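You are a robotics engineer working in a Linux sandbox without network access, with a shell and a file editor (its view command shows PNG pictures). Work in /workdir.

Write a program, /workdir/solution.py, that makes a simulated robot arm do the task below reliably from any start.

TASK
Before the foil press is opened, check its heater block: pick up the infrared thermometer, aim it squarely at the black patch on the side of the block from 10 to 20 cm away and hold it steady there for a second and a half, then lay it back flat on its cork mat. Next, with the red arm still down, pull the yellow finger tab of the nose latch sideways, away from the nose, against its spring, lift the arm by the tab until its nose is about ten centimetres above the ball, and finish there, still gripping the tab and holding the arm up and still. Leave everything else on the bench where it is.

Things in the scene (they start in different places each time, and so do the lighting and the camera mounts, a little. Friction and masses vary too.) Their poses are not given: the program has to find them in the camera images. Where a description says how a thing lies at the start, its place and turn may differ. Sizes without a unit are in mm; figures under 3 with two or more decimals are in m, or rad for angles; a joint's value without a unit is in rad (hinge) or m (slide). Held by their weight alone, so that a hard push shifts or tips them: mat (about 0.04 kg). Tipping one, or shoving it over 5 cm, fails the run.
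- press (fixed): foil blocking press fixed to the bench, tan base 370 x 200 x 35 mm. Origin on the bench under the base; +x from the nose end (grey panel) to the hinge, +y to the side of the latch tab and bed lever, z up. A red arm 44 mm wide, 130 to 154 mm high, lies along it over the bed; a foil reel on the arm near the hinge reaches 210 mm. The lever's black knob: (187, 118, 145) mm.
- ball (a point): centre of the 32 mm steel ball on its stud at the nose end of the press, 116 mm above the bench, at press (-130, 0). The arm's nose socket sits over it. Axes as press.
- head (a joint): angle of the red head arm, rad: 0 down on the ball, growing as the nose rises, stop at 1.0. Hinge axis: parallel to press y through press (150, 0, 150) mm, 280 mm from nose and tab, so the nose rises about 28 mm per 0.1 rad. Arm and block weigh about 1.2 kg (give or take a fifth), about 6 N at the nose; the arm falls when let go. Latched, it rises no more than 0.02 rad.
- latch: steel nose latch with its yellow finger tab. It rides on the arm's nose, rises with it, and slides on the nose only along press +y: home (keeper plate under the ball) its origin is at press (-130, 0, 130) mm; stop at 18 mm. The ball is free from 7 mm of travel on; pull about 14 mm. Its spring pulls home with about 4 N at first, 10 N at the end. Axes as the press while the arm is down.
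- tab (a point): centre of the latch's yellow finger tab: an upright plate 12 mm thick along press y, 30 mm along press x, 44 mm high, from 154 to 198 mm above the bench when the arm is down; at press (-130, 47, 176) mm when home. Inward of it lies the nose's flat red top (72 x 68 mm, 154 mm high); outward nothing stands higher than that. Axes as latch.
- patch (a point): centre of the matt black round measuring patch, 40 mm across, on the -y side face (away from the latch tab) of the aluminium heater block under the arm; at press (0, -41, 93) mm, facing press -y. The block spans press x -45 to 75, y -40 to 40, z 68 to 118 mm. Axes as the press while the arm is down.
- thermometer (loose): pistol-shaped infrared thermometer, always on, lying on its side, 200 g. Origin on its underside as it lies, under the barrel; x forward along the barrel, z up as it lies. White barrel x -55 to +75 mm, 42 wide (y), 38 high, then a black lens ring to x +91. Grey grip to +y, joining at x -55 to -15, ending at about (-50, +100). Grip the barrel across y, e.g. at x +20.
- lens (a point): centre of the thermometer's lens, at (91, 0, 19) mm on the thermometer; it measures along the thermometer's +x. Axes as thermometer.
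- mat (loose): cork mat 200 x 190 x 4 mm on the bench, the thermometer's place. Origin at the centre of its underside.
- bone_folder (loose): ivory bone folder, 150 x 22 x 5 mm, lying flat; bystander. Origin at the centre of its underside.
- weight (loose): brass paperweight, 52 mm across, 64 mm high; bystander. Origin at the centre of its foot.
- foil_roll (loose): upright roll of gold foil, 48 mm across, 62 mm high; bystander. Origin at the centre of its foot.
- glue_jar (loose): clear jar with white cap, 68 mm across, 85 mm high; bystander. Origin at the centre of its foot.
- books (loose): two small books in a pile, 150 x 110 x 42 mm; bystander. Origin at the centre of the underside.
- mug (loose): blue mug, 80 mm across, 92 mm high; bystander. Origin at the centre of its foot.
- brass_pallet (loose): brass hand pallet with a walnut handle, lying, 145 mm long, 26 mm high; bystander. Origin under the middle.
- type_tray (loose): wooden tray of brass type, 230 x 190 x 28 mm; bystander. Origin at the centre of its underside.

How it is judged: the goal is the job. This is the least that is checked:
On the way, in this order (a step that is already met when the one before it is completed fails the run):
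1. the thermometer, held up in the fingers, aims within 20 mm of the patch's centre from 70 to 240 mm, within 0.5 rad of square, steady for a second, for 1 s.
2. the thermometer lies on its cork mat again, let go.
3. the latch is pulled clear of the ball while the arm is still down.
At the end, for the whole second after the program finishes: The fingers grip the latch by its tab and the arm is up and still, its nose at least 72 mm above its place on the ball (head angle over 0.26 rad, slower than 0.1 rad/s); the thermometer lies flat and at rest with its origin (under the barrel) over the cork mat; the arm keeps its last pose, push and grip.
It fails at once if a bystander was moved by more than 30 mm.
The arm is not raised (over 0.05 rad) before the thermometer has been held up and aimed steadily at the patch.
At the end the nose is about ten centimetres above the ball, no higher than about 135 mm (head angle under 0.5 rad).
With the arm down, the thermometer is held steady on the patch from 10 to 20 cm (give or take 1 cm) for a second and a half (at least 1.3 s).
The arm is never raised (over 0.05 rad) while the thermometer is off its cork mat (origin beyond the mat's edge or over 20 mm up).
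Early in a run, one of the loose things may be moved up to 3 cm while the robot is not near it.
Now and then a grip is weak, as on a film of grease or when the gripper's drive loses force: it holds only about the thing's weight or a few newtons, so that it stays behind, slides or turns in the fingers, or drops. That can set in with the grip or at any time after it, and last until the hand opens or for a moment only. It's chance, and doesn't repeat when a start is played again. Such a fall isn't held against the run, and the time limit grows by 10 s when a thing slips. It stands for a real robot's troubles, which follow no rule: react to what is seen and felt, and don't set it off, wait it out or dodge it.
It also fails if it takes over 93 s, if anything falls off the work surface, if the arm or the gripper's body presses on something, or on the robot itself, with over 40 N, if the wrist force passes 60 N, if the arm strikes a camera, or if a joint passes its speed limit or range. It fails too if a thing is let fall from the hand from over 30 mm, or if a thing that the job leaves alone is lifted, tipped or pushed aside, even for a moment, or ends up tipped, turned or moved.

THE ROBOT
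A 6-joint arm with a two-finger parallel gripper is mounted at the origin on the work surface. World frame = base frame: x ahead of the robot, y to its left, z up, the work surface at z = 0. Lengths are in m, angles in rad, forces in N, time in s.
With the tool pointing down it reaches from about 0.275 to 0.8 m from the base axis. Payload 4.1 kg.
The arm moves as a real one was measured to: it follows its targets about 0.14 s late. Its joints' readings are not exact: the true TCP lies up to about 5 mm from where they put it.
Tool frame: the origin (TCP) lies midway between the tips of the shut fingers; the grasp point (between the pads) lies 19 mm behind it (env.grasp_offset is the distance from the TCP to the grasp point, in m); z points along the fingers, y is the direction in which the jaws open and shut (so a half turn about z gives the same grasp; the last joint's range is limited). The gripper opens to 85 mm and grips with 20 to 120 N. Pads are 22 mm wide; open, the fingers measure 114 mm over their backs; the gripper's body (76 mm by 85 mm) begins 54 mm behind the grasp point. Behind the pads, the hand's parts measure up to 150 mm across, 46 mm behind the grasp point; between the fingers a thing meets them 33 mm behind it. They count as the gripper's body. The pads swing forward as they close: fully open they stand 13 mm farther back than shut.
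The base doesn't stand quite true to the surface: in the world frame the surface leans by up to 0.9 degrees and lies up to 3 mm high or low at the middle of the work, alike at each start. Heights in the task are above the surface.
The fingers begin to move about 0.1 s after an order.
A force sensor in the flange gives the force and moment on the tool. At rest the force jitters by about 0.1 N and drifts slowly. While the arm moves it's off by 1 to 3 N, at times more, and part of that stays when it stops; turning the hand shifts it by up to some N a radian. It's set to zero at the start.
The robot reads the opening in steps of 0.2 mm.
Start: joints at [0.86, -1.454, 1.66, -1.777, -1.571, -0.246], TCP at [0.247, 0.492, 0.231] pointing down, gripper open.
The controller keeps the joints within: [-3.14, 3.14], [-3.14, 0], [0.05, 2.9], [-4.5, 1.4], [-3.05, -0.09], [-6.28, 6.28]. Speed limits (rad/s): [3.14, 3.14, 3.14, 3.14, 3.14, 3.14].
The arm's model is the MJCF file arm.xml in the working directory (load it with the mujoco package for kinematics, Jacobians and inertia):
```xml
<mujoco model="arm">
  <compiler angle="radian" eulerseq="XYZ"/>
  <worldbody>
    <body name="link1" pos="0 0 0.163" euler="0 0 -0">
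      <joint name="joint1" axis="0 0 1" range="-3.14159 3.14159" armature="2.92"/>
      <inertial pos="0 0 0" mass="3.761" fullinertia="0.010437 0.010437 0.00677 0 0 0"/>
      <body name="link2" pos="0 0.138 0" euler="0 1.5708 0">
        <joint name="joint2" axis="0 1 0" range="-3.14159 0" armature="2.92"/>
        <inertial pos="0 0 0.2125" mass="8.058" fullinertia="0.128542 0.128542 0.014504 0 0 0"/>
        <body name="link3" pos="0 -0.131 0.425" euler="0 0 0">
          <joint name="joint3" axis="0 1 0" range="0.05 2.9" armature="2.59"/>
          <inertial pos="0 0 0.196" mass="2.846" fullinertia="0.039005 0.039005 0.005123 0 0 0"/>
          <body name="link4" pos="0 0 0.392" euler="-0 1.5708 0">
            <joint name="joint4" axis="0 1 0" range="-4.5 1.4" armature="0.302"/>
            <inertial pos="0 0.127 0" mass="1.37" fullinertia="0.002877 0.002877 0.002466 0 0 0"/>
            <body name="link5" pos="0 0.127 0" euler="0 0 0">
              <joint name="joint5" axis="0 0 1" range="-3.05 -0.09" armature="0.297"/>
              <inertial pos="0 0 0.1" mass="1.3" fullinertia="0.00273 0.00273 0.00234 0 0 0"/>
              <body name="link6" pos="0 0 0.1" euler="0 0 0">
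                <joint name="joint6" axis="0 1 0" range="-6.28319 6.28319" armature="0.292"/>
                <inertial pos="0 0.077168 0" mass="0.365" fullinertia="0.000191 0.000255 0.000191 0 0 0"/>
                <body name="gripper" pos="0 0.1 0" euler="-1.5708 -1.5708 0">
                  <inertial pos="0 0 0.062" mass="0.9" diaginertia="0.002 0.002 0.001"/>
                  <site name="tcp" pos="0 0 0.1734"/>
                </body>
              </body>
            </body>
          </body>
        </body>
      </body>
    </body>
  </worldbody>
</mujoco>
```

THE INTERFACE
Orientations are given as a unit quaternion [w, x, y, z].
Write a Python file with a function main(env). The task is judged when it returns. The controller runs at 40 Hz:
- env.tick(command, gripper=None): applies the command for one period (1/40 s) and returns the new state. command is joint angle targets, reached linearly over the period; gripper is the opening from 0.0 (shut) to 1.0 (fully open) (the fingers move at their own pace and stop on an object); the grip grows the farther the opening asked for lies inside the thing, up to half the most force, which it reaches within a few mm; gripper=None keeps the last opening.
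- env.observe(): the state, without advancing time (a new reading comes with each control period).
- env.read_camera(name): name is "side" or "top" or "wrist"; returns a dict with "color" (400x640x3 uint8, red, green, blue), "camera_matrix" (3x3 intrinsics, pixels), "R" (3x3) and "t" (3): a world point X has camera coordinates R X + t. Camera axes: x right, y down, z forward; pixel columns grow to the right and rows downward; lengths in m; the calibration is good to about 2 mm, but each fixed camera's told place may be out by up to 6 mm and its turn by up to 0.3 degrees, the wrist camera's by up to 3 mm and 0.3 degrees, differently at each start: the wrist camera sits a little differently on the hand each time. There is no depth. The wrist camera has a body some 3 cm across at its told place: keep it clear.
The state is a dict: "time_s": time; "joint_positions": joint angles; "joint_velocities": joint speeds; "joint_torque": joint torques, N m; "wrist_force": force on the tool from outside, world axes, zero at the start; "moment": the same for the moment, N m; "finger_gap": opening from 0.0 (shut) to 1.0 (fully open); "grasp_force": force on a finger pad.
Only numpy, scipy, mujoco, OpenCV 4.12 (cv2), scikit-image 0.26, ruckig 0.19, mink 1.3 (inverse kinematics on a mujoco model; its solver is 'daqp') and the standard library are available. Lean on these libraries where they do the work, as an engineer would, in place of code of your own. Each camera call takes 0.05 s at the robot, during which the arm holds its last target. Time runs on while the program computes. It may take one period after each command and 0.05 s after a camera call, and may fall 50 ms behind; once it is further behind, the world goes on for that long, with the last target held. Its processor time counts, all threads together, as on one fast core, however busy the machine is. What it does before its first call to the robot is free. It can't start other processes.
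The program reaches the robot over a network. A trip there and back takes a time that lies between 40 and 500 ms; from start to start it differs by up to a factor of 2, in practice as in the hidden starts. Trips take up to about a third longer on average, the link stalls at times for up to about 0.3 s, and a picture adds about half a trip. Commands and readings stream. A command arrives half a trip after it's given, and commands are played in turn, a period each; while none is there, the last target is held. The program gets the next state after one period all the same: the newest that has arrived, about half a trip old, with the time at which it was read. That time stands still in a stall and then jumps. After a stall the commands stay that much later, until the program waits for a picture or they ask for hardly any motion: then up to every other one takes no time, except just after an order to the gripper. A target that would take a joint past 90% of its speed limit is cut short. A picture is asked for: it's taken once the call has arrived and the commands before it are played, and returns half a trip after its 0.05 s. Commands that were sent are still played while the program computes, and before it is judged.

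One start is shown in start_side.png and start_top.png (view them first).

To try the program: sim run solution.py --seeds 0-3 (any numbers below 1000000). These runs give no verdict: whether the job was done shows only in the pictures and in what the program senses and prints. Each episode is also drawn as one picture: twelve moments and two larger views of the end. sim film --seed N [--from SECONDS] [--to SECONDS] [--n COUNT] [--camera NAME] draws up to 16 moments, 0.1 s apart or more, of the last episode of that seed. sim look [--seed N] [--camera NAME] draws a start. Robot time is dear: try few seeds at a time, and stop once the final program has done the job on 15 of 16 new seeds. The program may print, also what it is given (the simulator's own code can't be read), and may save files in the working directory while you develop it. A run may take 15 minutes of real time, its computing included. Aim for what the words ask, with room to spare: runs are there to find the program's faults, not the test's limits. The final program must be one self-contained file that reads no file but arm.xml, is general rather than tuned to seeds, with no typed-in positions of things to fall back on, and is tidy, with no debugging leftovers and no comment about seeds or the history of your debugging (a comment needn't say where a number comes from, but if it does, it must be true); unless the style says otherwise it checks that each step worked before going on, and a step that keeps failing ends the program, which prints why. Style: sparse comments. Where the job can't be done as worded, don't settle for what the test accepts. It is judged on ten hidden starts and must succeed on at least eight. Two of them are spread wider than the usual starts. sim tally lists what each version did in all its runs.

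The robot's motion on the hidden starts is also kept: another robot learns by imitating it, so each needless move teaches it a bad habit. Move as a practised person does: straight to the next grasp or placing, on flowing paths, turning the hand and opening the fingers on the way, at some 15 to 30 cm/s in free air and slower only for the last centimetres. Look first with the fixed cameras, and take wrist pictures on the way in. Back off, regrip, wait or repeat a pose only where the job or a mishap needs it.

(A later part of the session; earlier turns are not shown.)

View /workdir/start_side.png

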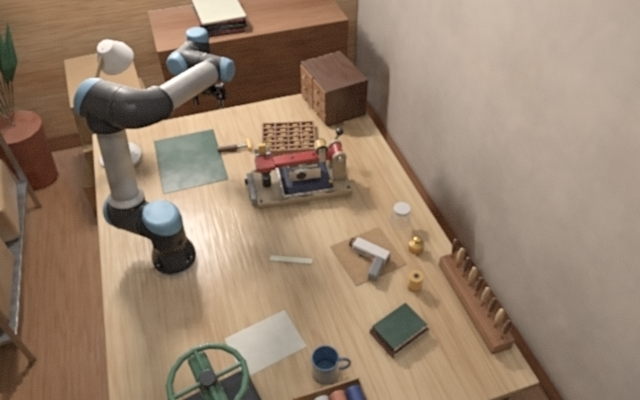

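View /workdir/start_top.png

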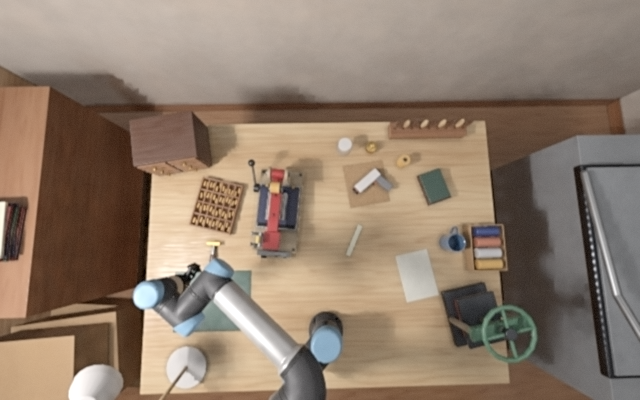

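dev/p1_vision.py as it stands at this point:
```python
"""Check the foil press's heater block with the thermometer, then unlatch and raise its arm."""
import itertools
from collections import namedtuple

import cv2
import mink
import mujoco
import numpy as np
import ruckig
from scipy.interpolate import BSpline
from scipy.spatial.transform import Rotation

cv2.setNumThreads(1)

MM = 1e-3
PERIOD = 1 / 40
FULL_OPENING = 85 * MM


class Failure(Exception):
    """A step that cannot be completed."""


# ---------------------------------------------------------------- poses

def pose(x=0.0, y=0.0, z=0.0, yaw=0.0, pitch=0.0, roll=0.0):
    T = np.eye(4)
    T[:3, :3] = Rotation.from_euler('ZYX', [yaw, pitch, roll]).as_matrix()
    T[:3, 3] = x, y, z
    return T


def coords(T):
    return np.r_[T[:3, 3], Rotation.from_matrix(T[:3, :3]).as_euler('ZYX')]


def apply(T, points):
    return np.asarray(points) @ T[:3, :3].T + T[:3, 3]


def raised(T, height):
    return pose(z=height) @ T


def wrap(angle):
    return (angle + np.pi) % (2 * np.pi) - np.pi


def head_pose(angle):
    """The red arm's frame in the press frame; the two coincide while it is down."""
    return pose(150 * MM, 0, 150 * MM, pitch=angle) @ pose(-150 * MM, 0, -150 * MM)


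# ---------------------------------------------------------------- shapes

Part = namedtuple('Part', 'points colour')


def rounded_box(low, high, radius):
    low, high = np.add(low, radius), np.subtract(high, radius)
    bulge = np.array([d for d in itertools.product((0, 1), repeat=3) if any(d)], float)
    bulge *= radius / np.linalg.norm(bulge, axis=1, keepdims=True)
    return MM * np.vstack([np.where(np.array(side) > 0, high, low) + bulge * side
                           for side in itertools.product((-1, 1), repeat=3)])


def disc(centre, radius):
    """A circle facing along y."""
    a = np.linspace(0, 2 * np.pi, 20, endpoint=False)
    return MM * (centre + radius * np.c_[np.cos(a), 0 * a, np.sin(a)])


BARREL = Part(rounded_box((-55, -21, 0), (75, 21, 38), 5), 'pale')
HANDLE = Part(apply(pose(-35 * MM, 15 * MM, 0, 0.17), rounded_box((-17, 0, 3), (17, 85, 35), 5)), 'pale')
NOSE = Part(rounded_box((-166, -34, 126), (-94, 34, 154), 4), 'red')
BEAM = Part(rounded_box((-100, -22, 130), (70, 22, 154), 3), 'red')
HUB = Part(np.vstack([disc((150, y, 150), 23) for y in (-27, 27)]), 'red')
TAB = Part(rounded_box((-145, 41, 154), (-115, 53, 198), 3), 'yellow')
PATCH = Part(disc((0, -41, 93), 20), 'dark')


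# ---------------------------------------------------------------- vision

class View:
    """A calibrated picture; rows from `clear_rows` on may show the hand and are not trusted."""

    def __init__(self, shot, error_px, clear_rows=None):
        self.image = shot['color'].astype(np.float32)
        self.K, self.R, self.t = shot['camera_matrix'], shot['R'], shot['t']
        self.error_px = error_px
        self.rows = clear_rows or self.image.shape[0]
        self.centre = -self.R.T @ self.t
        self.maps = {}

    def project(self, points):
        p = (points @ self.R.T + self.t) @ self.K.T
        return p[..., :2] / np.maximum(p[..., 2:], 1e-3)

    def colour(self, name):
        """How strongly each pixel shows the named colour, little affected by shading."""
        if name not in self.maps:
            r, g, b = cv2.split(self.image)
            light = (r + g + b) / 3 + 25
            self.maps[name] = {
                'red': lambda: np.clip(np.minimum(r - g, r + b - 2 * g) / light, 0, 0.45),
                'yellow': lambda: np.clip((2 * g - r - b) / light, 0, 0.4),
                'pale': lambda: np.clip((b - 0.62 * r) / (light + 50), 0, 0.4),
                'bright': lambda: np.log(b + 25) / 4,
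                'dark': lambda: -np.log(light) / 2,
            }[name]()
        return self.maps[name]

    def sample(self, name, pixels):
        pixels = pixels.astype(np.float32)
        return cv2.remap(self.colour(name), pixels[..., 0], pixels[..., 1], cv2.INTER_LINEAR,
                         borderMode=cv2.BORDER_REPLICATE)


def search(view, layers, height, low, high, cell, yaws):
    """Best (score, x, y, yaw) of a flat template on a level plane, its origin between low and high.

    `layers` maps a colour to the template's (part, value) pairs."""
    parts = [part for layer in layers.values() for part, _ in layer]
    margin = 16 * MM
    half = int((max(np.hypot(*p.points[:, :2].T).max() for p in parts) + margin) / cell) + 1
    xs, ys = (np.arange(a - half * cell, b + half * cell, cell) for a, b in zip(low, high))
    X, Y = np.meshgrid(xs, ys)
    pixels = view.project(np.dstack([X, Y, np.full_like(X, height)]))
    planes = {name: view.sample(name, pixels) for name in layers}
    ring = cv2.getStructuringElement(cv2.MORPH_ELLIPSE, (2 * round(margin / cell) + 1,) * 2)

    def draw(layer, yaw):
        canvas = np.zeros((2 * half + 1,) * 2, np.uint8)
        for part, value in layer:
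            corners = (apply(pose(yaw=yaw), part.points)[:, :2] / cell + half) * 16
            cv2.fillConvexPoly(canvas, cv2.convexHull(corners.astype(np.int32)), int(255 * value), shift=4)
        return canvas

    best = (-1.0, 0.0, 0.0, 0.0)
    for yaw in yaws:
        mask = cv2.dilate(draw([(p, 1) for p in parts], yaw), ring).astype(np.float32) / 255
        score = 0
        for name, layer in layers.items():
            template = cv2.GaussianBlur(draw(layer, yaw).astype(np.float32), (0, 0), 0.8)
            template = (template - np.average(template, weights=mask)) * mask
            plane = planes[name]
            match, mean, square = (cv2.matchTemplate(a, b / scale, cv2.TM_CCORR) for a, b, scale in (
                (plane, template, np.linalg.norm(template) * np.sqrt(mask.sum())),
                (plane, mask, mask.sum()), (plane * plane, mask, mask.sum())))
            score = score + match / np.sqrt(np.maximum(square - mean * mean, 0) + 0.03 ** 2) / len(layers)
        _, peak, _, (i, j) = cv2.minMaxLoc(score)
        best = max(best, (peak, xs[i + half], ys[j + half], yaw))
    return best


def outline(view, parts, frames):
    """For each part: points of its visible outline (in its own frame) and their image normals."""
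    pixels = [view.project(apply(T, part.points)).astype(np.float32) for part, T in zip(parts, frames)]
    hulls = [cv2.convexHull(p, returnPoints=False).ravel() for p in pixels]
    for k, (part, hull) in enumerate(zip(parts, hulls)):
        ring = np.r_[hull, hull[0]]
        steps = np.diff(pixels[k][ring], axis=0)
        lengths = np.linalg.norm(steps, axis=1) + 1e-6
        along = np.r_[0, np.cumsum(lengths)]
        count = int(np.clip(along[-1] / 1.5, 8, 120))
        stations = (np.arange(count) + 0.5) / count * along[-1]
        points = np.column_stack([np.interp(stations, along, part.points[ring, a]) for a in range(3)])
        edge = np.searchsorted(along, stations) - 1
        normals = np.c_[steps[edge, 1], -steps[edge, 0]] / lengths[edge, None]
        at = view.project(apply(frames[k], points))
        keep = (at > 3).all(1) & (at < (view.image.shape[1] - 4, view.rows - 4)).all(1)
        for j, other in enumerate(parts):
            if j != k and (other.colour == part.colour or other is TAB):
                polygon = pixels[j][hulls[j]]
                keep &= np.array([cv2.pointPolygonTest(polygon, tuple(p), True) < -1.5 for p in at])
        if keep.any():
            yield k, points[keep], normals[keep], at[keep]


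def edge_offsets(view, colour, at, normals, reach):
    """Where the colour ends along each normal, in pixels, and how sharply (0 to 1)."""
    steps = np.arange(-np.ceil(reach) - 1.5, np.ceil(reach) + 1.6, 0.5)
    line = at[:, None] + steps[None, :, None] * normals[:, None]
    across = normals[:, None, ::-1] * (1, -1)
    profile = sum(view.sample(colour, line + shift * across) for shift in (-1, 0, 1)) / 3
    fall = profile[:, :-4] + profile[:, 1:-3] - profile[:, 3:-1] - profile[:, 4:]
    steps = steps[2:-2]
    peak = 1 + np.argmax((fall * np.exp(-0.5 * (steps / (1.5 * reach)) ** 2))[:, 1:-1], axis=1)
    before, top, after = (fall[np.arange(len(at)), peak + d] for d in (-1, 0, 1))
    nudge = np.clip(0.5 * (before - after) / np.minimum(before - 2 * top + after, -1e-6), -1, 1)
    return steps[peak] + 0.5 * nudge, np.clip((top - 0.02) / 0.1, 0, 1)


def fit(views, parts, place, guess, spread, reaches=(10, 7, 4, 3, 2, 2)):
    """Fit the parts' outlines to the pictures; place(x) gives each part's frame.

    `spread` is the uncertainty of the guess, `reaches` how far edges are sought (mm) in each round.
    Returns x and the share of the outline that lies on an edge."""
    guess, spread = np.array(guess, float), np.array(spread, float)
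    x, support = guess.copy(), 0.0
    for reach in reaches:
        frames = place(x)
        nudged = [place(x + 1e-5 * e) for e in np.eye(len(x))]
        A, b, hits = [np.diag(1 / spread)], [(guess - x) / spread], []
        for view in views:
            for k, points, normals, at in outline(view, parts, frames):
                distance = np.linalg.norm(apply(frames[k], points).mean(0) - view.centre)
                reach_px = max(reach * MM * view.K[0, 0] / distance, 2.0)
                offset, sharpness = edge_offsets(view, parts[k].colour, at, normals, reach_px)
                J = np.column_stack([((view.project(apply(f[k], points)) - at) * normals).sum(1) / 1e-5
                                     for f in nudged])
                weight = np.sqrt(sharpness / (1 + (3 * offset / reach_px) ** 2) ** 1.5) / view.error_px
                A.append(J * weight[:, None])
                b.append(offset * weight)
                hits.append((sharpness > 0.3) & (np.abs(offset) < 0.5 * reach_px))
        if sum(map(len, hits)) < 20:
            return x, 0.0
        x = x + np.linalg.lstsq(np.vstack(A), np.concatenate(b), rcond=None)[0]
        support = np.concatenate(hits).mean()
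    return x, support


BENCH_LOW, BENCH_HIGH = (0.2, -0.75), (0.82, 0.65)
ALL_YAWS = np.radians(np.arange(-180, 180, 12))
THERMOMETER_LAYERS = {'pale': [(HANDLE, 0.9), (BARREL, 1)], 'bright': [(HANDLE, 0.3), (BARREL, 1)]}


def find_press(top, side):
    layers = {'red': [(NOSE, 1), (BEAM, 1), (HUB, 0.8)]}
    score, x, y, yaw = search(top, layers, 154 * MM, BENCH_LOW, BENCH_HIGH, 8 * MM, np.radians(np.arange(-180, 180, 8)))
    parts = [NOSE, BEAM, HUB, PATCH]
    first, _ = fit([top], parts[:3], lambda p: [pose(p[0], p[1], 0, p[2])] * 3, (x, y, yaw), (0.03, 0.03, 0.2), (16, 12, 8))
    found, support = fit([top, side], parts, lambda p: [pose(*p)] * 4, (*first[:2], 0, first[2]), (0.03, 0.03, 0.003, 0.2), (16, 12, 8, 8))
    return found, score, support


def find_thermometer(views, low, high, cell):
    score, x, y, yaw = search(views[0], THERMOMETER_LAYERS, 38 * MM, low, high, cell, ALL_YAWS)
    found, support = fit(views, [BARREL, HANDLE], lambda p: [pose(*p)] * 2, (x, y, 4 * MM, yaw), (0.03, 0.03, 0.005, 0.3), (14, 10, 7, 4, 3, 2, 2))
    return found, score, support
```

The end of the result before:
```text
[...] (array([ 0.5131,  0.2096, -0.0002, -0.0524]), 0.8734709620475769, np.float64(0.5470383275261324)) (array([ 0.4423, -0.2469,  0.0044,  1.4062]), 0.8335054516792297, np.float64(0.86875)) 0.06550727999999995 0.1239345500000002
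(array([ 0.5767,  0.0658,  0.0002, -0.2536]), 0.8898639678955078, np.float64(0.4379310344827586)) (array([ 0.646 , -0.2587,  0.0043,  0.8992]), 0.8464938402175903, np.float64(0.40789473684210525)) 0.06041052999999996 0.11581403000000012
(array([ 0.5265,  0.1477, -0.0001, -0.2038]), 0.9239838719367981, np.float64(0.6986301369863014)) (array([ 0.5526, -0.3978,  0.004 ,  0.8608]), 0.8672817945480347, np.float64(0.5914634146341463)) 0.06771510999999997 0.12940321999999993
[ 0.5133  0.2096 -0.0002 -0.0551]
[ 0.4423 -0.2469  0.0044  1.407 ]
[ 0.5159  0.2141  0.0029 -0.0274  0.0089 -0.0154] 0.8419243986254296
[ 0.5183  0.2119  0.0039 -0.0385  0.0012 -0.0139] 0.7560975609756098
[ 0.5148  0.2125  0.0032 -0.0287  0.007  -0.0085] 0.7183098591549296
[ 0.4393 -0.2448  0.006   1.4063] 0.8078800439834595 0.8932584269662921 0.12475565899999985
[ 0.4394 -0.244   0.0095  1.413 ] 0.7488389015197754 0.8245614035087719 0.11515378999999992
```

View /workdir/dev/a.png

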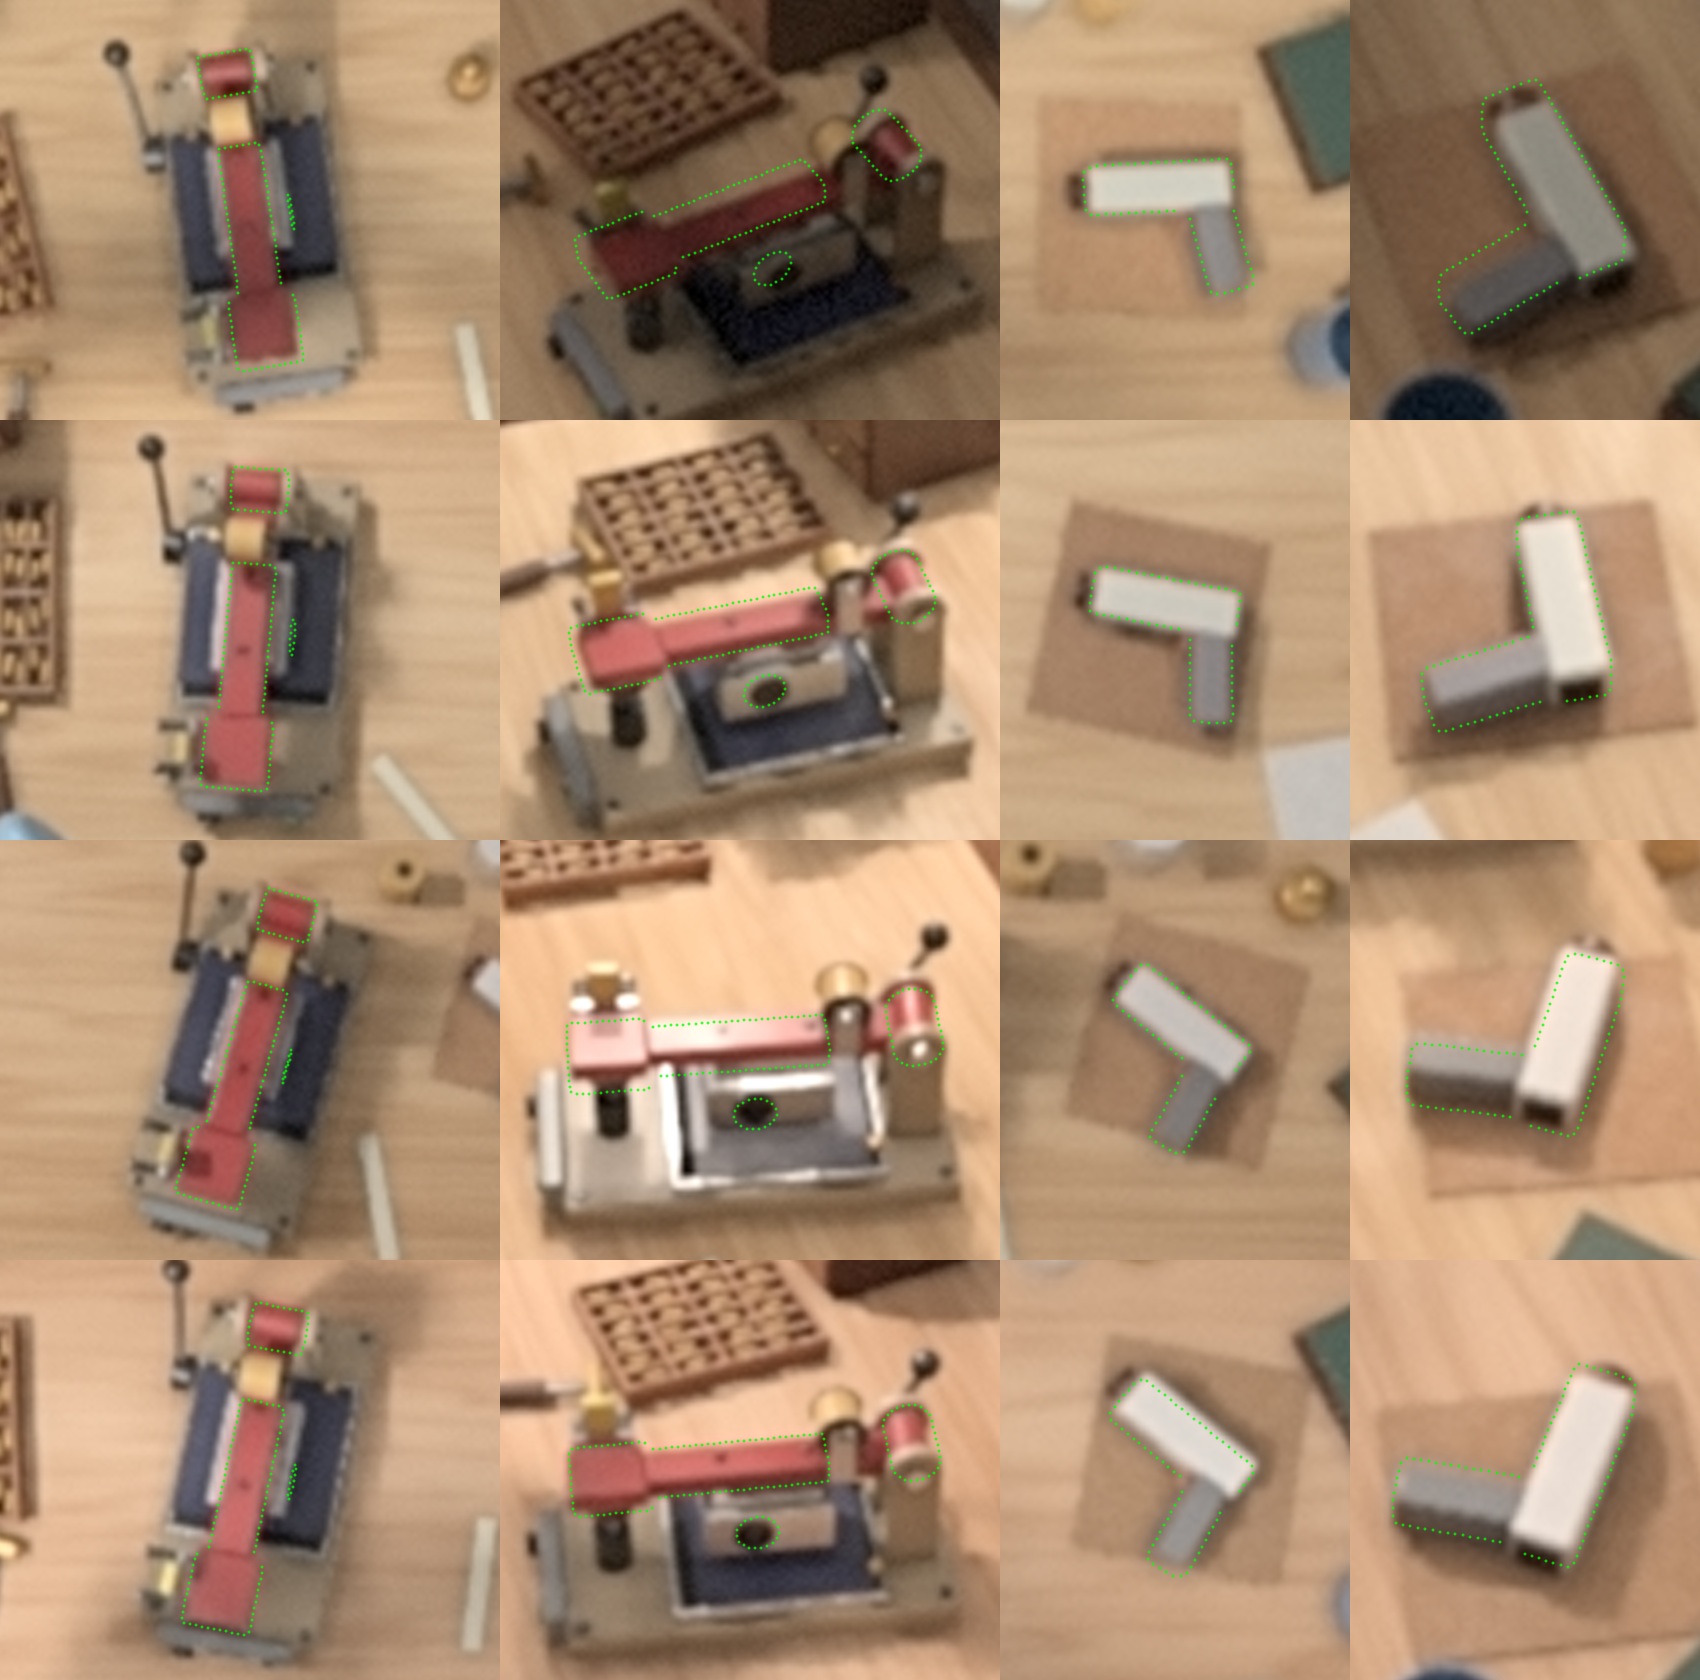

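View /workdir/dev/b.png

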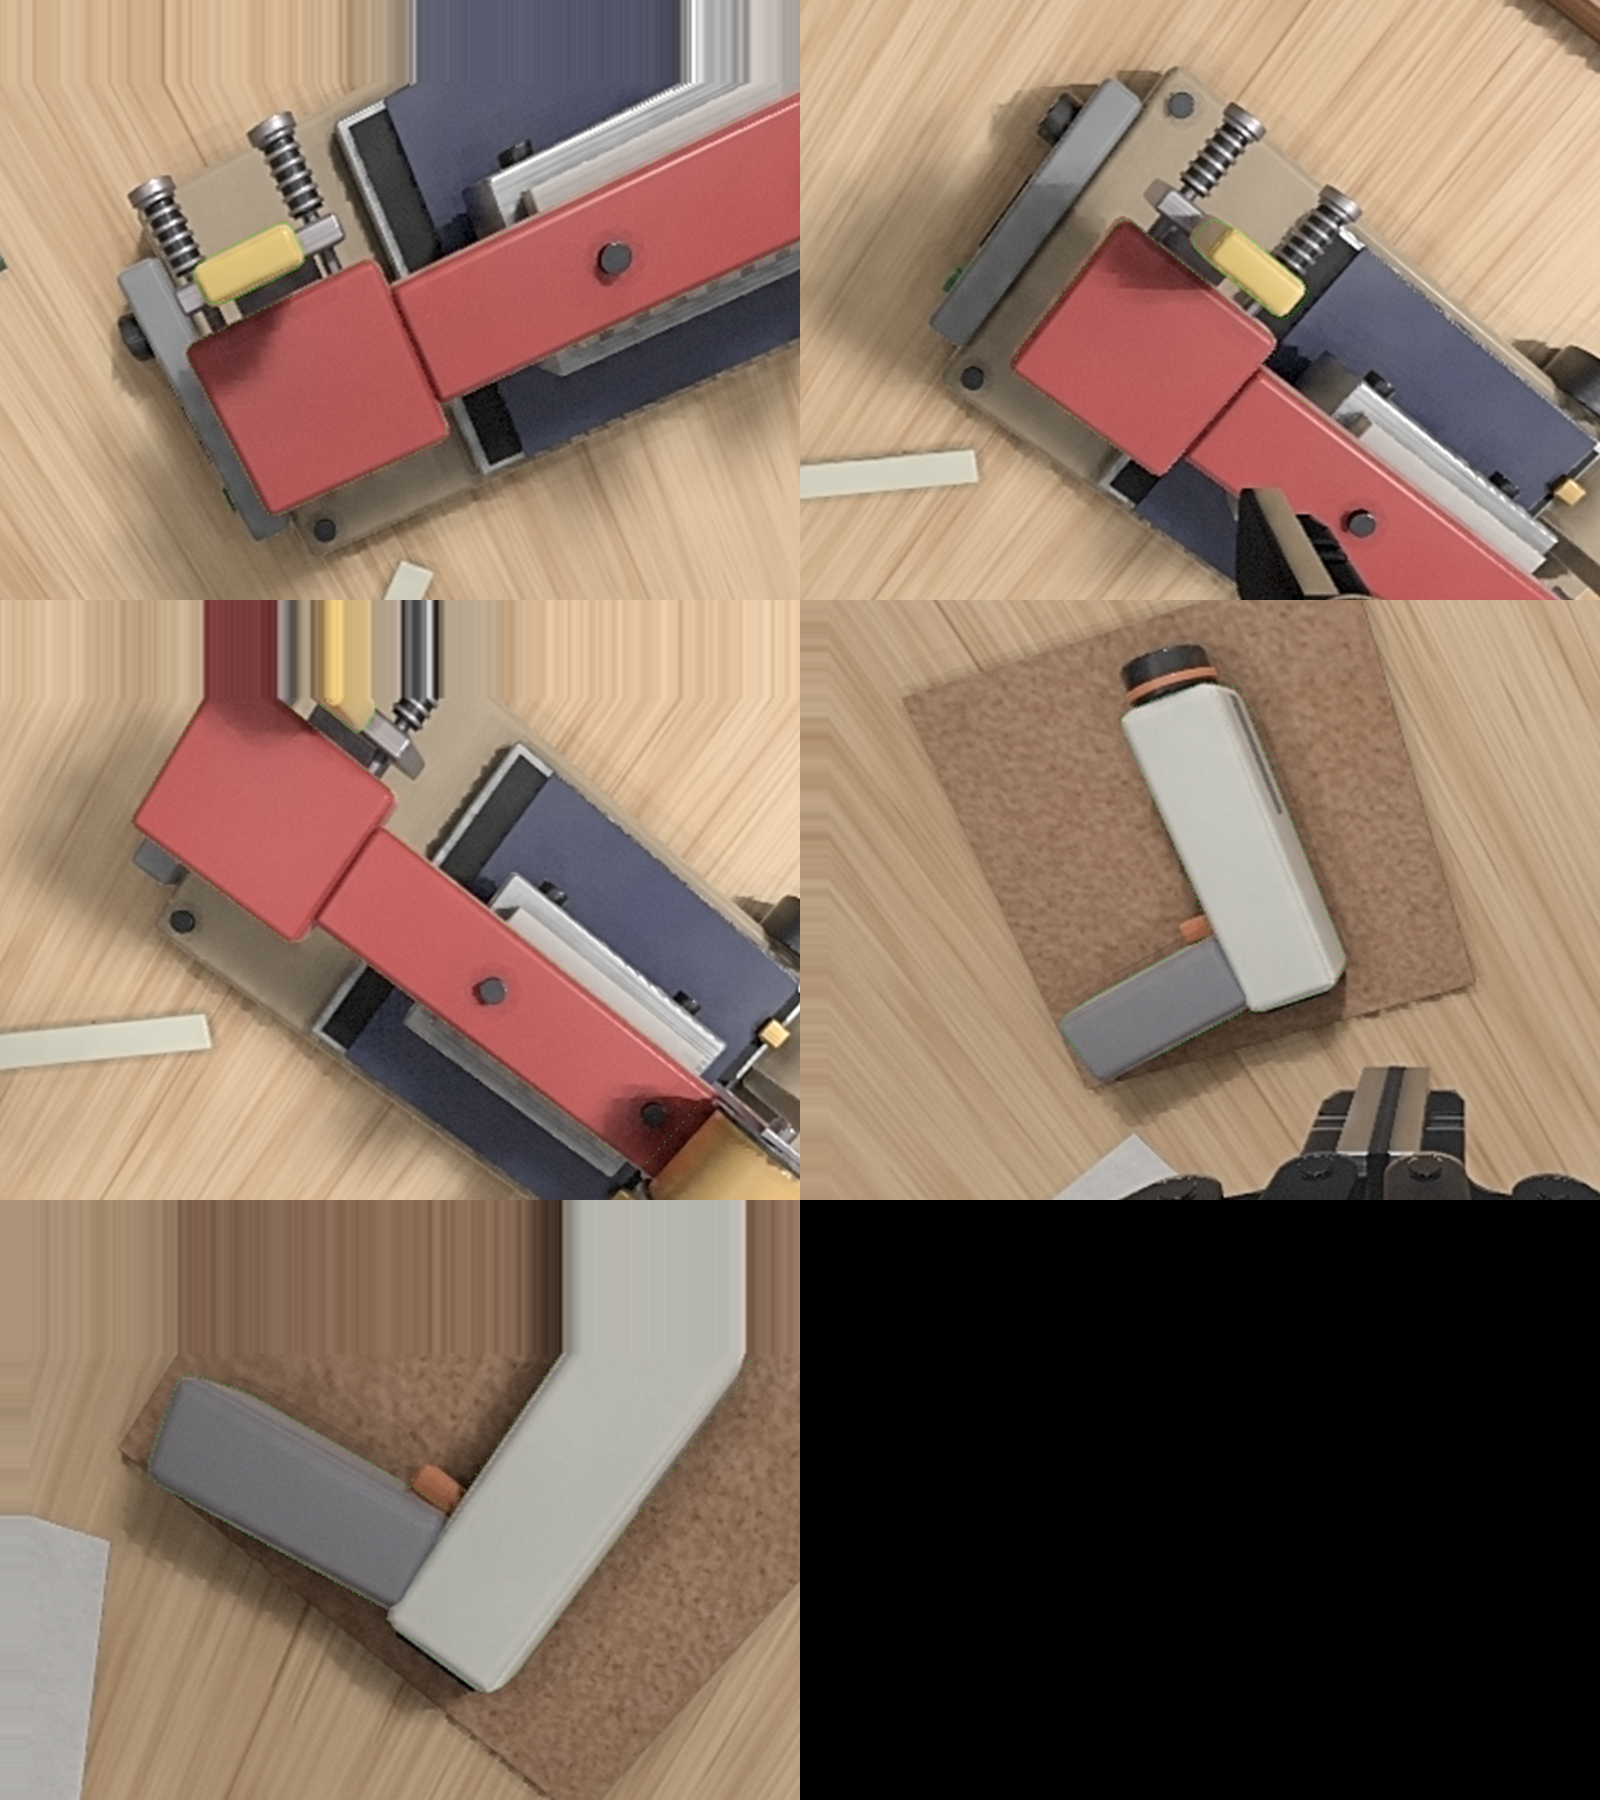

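```bash
cd /workdir; python - <<'E'
s=open('dev/p1_vision.py').read()
s=s[:s.index('BENCH_LOW, BENCH_HIGH =')]
s+='''def find_press(top, side):
    """The press's frame: found in the top picture, then averaged with the side picture's fit."""
    layers = {'red': [(NOSE, 1), (BEAM, 1), (HUB, 0.8)]}
    score, *guess = search(top, layers, 154 * MM, *WORK_AREA, 8 * MM, np.radians(np.arange(-180, 180, 8)))
    if score < 0.55:
        raise Failure('the press is not in sight')

    def place(p):
        return [pose(p[0], p[1], 0, p[2])] * 4

    above, _ = fit([top], [NOSE, BEAM, HUB], place, guess, (0.03, 0.03, 0.2), (18, 14, 10, 10, 10))
    beside, support = fit([side], [NOSE, BEAM, HUB, PATCH], place, above, (0.02, 0.02, 0.01), (20, 16, 12, 10, 10))
    return place(above + (0.4 * (beside - above) if support > 0.3 else 0))[0]


def find_thermometer(view, area, cell):
    """The frame of the lying thermometer, or None."""
    layers = {'pale': [(HANDLE, 0.9), (BARREL, 1)], 'bright': [(HANDLE, 0.3), (BARREL, 1)]}
    score, x, y, yaw = search(view, layers, 38 * MM, *area, cell, np.radians(np.arange(-180, 180, 12)))
    found, support = fit([view], [BARREL, HANDLE], lambda p: [pose(*p)] * 2, (x, y, MAT_HEIGHT, yaw),
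                         (0.03, 0.03, 0.004, 0.3), (14, 10, 7, 4, 3, 2, 2))
    print('thermo', found.round(4), score, support) #DEV
    return pose(*found) if score > 0.55 and support > 0.45 else None


def find_held_thermometer(view, hand):
    """The thermometer's frame in the hand's frame, or None. It can slide and pivot between the pads."""
    def held(p):
        return pose(p[0], p[1], p[2] + PAD_HEIGHT, p[3], p[4]) @ pose(z=-PAD_HEIGHT) @ np.linalg.inv(BARREL_GRIP)

    best, best_support = None, 0.5
    for pitch, drop in itertools.product((0, -0.25, -0.5, -0.75, 0.25), (0, -15 * MM)):
        found, support = fit([view], [BARREL], lambda p: [hand @ held(p)], (0, 0, drop, 0, pitch),
                             (0.02, 0.005, 0.02, 0.02, 0.3), (12, 8, 5, 3, 2, 1, 1))
        print('held', found.round(4), support) #DEV
        if support > best_support:
            best, best_support = held(found), support
        if support > 0.85:
            break
    return best


def find_latch(view, press, angle, travel, spread):
    """Refit the press's place, the arm's angle and the latch's travel to a wrist picture of the nose."""
    def place(p):
        head = press @ pose(-0.13, 0, 0.154) @ pose(*p[:4]) @ pose(0.13, 0, -0.154) @ head_pose(p[4])
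        return head, head, head @ pose(y=p[5])

    found, support = fit([view], [NOSE, BEAM, TAB], place, (0, 0, 0, 0, angle, travel), spread,
                         (16, 12, 8, 5, 3, 2, 1.5, 1.5))
    print('latch', found.round(4), support) #DEV
    return Latch(place(np.r_[found[:4], 0, 0])[0], found[4], found[5], support)


# ---------------------------------------------------------------- robot

FLIP = pose(roll=np.pi)


class Robot:
    """Moves the hand. Its frame is the tool's turned over: z points up when the fingers point down."""

    def __init__(self, env):
        self.env = env
        self.arm = mink.Configuration(mujoco.MjModel.from_xml_path('arm.xml'))
        self.reach = mink.FrameTask('tcp', 'site', position_cost=1.0, orientation_cost=1.0)
        self.state = env.observe()
        self.joints = np.array(self.state['joint_positions'])
        self.hand = self.forward(self.joints)
        self.opening = FULL_OPENING
        self.mount = np.linalg.inv(self.camera_frame(env.read_camera('wrist'))) @ self.hand

    @staticmethod
    def camera_frame(shot):
        T = np.eye(4)
        T[:3, :3], T[:3, 3] = shot['R'], shot['t']
        return np.linalg.inv(T)

    @property
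    def gap(self):
        return self.state['finger_gap'] * FULL_OPENING

    @property
    def force(self):
        return np.array(self.state['wrist_force'])

    def forward(self, joints):
        self.arm.update(joints)
        return self.arm.get_transform_frame_to_world('tcp', 'site').as_matrix() @ FLIP

    def step(self, hand):
        self.arm.update(self.joints)
        self.reach.set_target(mink.SE3.from_matrix(hand @ FLIP))
        for _ in range(3):
            self.arm.integrate_inplace(mink.solve_ik(self.arm, [self.reach], 1.0, 'daqp', 1e-8), 1.0)
        if np.linalg.norm(self.reach.compute_error(self.arm)) > 3 * MM:
            raise Failure('a pose is out of reach')
        self.joints, self.hand = self.arm.q.copy(), hand
        self.hold(PERIOD)

    def hold(self, seconds):
        for _ in range(round(seconds / PERIOD)):
            self.state = self.env.tick(self.joints, self.opening / FULL_OPENING)

    def follow(self, path, duration, stop=None):
        """Run path(u), u from 0 to 1, easing in and out; `duration` is its length at full speed.

        Brakes and returns False if stop() comes true."""
        planner, now, then = ruckig.Ruckig(1, PERIOD), ruckig.InputParameter(1), ruckig.OutputParameter(1)
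        now.target_position = [max(duration, 1e-3)]
        now.max_velocity, now.max_acceleration, now.max_jerk = [1.0], [3.0], [16.0]
        going, result = True, ruckig.Result.Working
        while result == ruckig.Result.Working:
            if going and stop and stop():
                going = False
                now.control_interface = ruckig.ControlInterface.Velocity
                now.max_acceleration, now.max_jerk = [8.0], [120.0]
            result = planner.update(now, then)
            then.pass_to_input(now)
            self.step(path(np.clip(then.new_position[0] / max(duration, 1e-3), 0, 1)))
        return going

    def move(self, *poses, speed=CRUISE, leave=CRUISE, arrive=CRUISE, stop=None):
        """Flow to the last pose along a spline drawn towards the others; slower near the ends if asked."""
        points = np.array([coords(T) for T in (self.hand, *poses)])
        points[:, 3] = np.unwrap(points[:, 3])
        # The hand's heading is joint 1 less joint 6; turn the other way round rather than wind joint 6 up.
        last_joint = self.joints[5] - (points[-1, 3] - points[0, 3])
        if abs(last_joint) > 4.6:
            turned = np.abs(points[:, 3] - points[-1, 3]) < np.abs(points[:, 3] - points[0, 3])
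            points[turned, 3] += 2 * np.pi * np.sign(last_joint)
        degree = min(3, len(poses))
        knots = np.r_[[0] * degree, np.linspace(0, 1, len(points) - degree + 1), [1] * degree]
        spline = BSpline(knots, points, degree)
        u = np.linspace(0, 1, 400)
        steps = np.diff(spline(u), axis=0)
        length, turn = np.linalg.norm(steps[:, :3], axis=1), np.linalg.norm(steps[:, 3:], axis=1)
        gone = np.cumsum(length)
        limit = np.minimum(speed, np.minimum(leave + 5 * gone, arrive + 5 * (gone[-1] - gone)))
        clock = np.r_[0, np.cumsum(np.hypot(length / limit, turn / TURN_RATE) + 1e-9)]
        return self.follow(lambda s: pose(*spline(np.interp(s * clock[-1], clock, u))), clock[-1], stop)

    def fingers(self, opening):
        """Open or shut the fingers and wait until they have stopped."""
        before, self.opening = self.gap, opening
        gaps = []
        for _ in range(80):
            self.hold(PERIOD)
            gaps.append((self.state['time_s'], self.gap))
            earlier = [gap for time, gap in gaps if time < gaps[-1][0] - 0.06]
            if abs(self.gap - opening) < 4 * MM:
                break
            if earlier and abs(self.gap - earlier[-1]) < 0.5 * MM and abs(self.gap - before) > 3 * MM:
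                break

    def look(self, settle=0.15):
        """A wrist picture and the hand's frame as it was taken."""
        self.hold(settle)
        shot = self.env.read_camera('wrist')
        self.state = self.env.observe()
        return View(shot, 2, clear_rows=245), self.camera_frame(shot) @ self.mount

    def fixed_view(self, name):
        return View(self.env.read_camera(name), 6)


def main(env):
    robot = Robot(env)
    top, side = robot.fixed_view('top'), robot.fixed_view('side')
    press = find_press(top, side)
    th = find_thermometer(top, WORK_AREA, 6 * MM)
    print('press', coords(press).round(4))
    hover = th @ pose(-10 * MM, 0, 140 * MM)
    a, b = coords(robot.hand), coords(hover)
    robot.opening = 70 * MM
    robot.move(pose(*(a + 0.3 * (b - a))[:2], 0.28, a[3] + 0.2 * wrap(b[3] - a[3])), pose(*(a + 0.85 * (b - a))[:2], 0.28, b[3]), hover)
    view, hand = robot.look()
    robot.fixed_view('side')
    th = find_thermometer(view, (th[:2, 3] - 0.06, th[:2, 3] + 0.06), 4 * MM)
    grip = th @ BARREL_GRIP
    robot.move(raised(grip, 0.09), raised(grip, 0.05), grip, arrive=0.06)
    robot.fingers(0)
    view, hand = robot.look(0); find_held_thermometer(view, hand)
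    aim = press @ pose(0, -0.041 - 0.15 - 0.091, 0.074, np.pi / 2) @ BARREL_GRIP
    robot.move(raised(grip, 0.08), raised(aim, 0.02), aim, leave=0.08)
    view, hand = robot.look(0.3); find_held_thermometer(view, hand)
    robot.fixed_view('side')
    robot.hold(1.2)
    view, hand = robot.look(0); find_held_thermometer(view, hand)
    robot.move(raised(aim, 0.02), raised(grip, 0.08), grip, arrive=0.03)
    robot.hold(0.1)
    robot.fingers(62 * MM)
    hover = press @ pose(-0.13, 0.047, 0.163, np.pi) @ pose(-0.015, 0, 0.075)
    robot.move(raised(grip, 0.06), raised(grip, 0.25), raised(hover, 0.03), hover)
    robot.opening = 45 * MM
    view, hand = robot.look()
    robot.fixed_view('side')
    latch = find_latch(view, press, 0, 0, (0.02, 0.02, 0.01, 0.04, 1e-4, 1e-4))
    grip = latch.press @ pose(-0.13, 0.050, 0.163, np.pi)
    robot.move(raised(grip, 0.06), raised(grip, 0.04), grip, arrive=0.06)
    robot.fingers(0)
    view, hand = robot.look(0.2)
    l2 = find_latch(view, latch.press, 0, 0.003, (0.003, 0.003, 0.003, 0.01, 1e-4, 0.01))
    robot.move(grip @ pose(y=-(0.014 - l2.travel)), speed=0.03)
    view, hand = robot.look(0.2)
    l2 = find_latch(view, latch.press, 0, 0.014, (0.003, 0.003, 0.003, 0.01, 1e-4, 0.01))
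    rel = np.linalg.inv(latch.press) @ robot.hand
    print(robot.follow(lambda u: latch.press @ head_pose(0.357 * u) @ rel, 1.6, lambda: np.linalg.norm(robot.force) > 30))
    view, hand = robot.look(0.3)
    l2 = find_latch(view, latch.press, 0.357, 0.014, (0.003, 0.003, 0.001, 0.01, 0.1, 0.01))
    robot.hold(0.5)
'''
s=s.replace('''# ---------------------------------------------------------------- vision
''','''WORK_AREA = (0.2, -0.75), (0.82, 0.65)
MAT_HEIGHT = 4 * MM
PAD_HEIGHT = 19 * MM
BARREL_GRIP = pose(14 * MM, 0, 7 * MM)
CRUISE = 0.28
TURN_RATE = 1.6
Latch = namedtuple('Latch', 'press angle travel support')
# ---------------------------------------------------------------- vision
''')
open('dev/v0.py','w').write(s)
E
cat > dev/wrap.txt <<'E'


_main = main
def main(env):
    import pickle, time, traceback
    log = {'ticks': [], 'shots': []}
    class W:
        grasp_offset = env.grasp_offset
        def observe(self): return env.observe()
        def tick(self, q, g=None):
            if 'INJECT' in globals(): q, g = INJECT(log, q, g)
            s = env.tick(q, g); log['ticks'].append((np.array(q), g, s)); return s
        def read_camera(self, n):
            c = env.read_camera(n); log['shots'].append((n, env.observe()['time_s'], len(log['ticks']), c)); return c
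    np.set_printoptions(precision=4, suppress=True, linewidth=160)
    try: _main(W())
    except Exception: print(traceback.format_exc())
    name = '/workdir/data/log_%d.pkl' % time.time_ns()
    pickle.dump(log, open(name, 'wb')); print(name)
E
cat dev/v0.py dev/wrap.txt > dev/run.py; sim run dev/run.py --seeds 3
```

```text
seed 3: ran (23.37 s, 0.38 s of it while the program computed)
  peaks (forces smoothed over 0.04 s; joint_speed as a share of its limit): {'wrist_N': 13.02, 'joint_speed': 0.29}
  printed:
    thermo [ 0.4413 -0.2472  0.004   1.4166] 0.8337454795837402 0.9855072463768116
    press [ 0.514   0.2092  0.     -0.048   0.      0.    ]
    thermo [ 0.4398 -0.2437  0.0037  1.4137] 0.7627803087234497 0.8880597014925373
    held [-0.0005  0.0004  0.0017  0.0064 -0.0042] 0.9761904761904762
    held [-0.0012  0.0006  0.0029  0.0024  0.0355] 0.7317073170731707
    held [-0.0013  0.0006  0.0033  0.0037  0.0487] 0.7560975609756098
    held [-0.0013  0.0005  0.0032  0.0037  0.0426] 0.8292682926829268
    held [-0.0015  0.0005  0.0037  0.0042  0.0576] 0.675
    held [-0.004   0.0007 -0.0169  0.0006 -0.537 ] 0.559322033898305
    held [-0.0047  0.0007 -0.008   0.0002 -0.238 ] 0.5106382978723404
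    held [ 0.0277  0.0006 -0.0463  0.009  -1.4563] 0.8023255813953488
    held [ 0.0279  0.0006 -0.0464  0.0088 -1.46  ] 0.8023255813953488
    held [-0.0013  0.0005  0.0042  0.0049  0.0678] 0.675
    held [-0.0013  0.0005  0.0041  0.0047  0.0667] 0.7
    held [-0.0012  0.0005  0.0034  0.0042  0.0496] 0.7560975609756098
    held [-0.0013  0.0006  0.003   0.0032  0.0393] 0.7560975609756098
    held [-0.0014  0.0005  0.0036  0.0044  0.055 ] 0.7073170731707317
    held [-0.0015  0.0005  0.0037  0.0048  0.0571] 0.7317073170731707
    held [-0.0024  0.0009 -0.0242 -0.0056 -0.7309] 0.5
    held [-0.0049  0.0006 -0.0071  0.0004 -0.2166] 0.6304347826086957
    held [ 0.0275  0.0005 -0.0462  0.0093 -1.4522] 0.8255813953488372
    held [ 0.0278  0.0006 -0.0463  0.009  -1.4572] 0.8255813953488372
    held [-0.0013  0.0005  0.0046  0.0051  0.0766] 0.675
    held [-0.0015  0.0004  0.0056  0.0059  0.1025] 0.825
    latch [0.0051 0.0026 0.0043 0.0123 0.     0.    ] 0.6179775280898876
    latch [ 0.0005 -0.0044 -0.0066 -0.0004 -0.      0.0062] 0.8395061728395061
    latch [ 0.0004 -0.0039 -0.0056  0.0034 -0.      0.0134] 0.7283950617283951
    True
    latch [ 0.0015 -0.0074 -0.0001 -0.0055  0.3227  0.0164] 0.8888888888888888
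    /workdir/data/log_1799220433237035628.pkl
seed 3 drawn, picture: /workdir/pics/film_6_3.png
1 run
```

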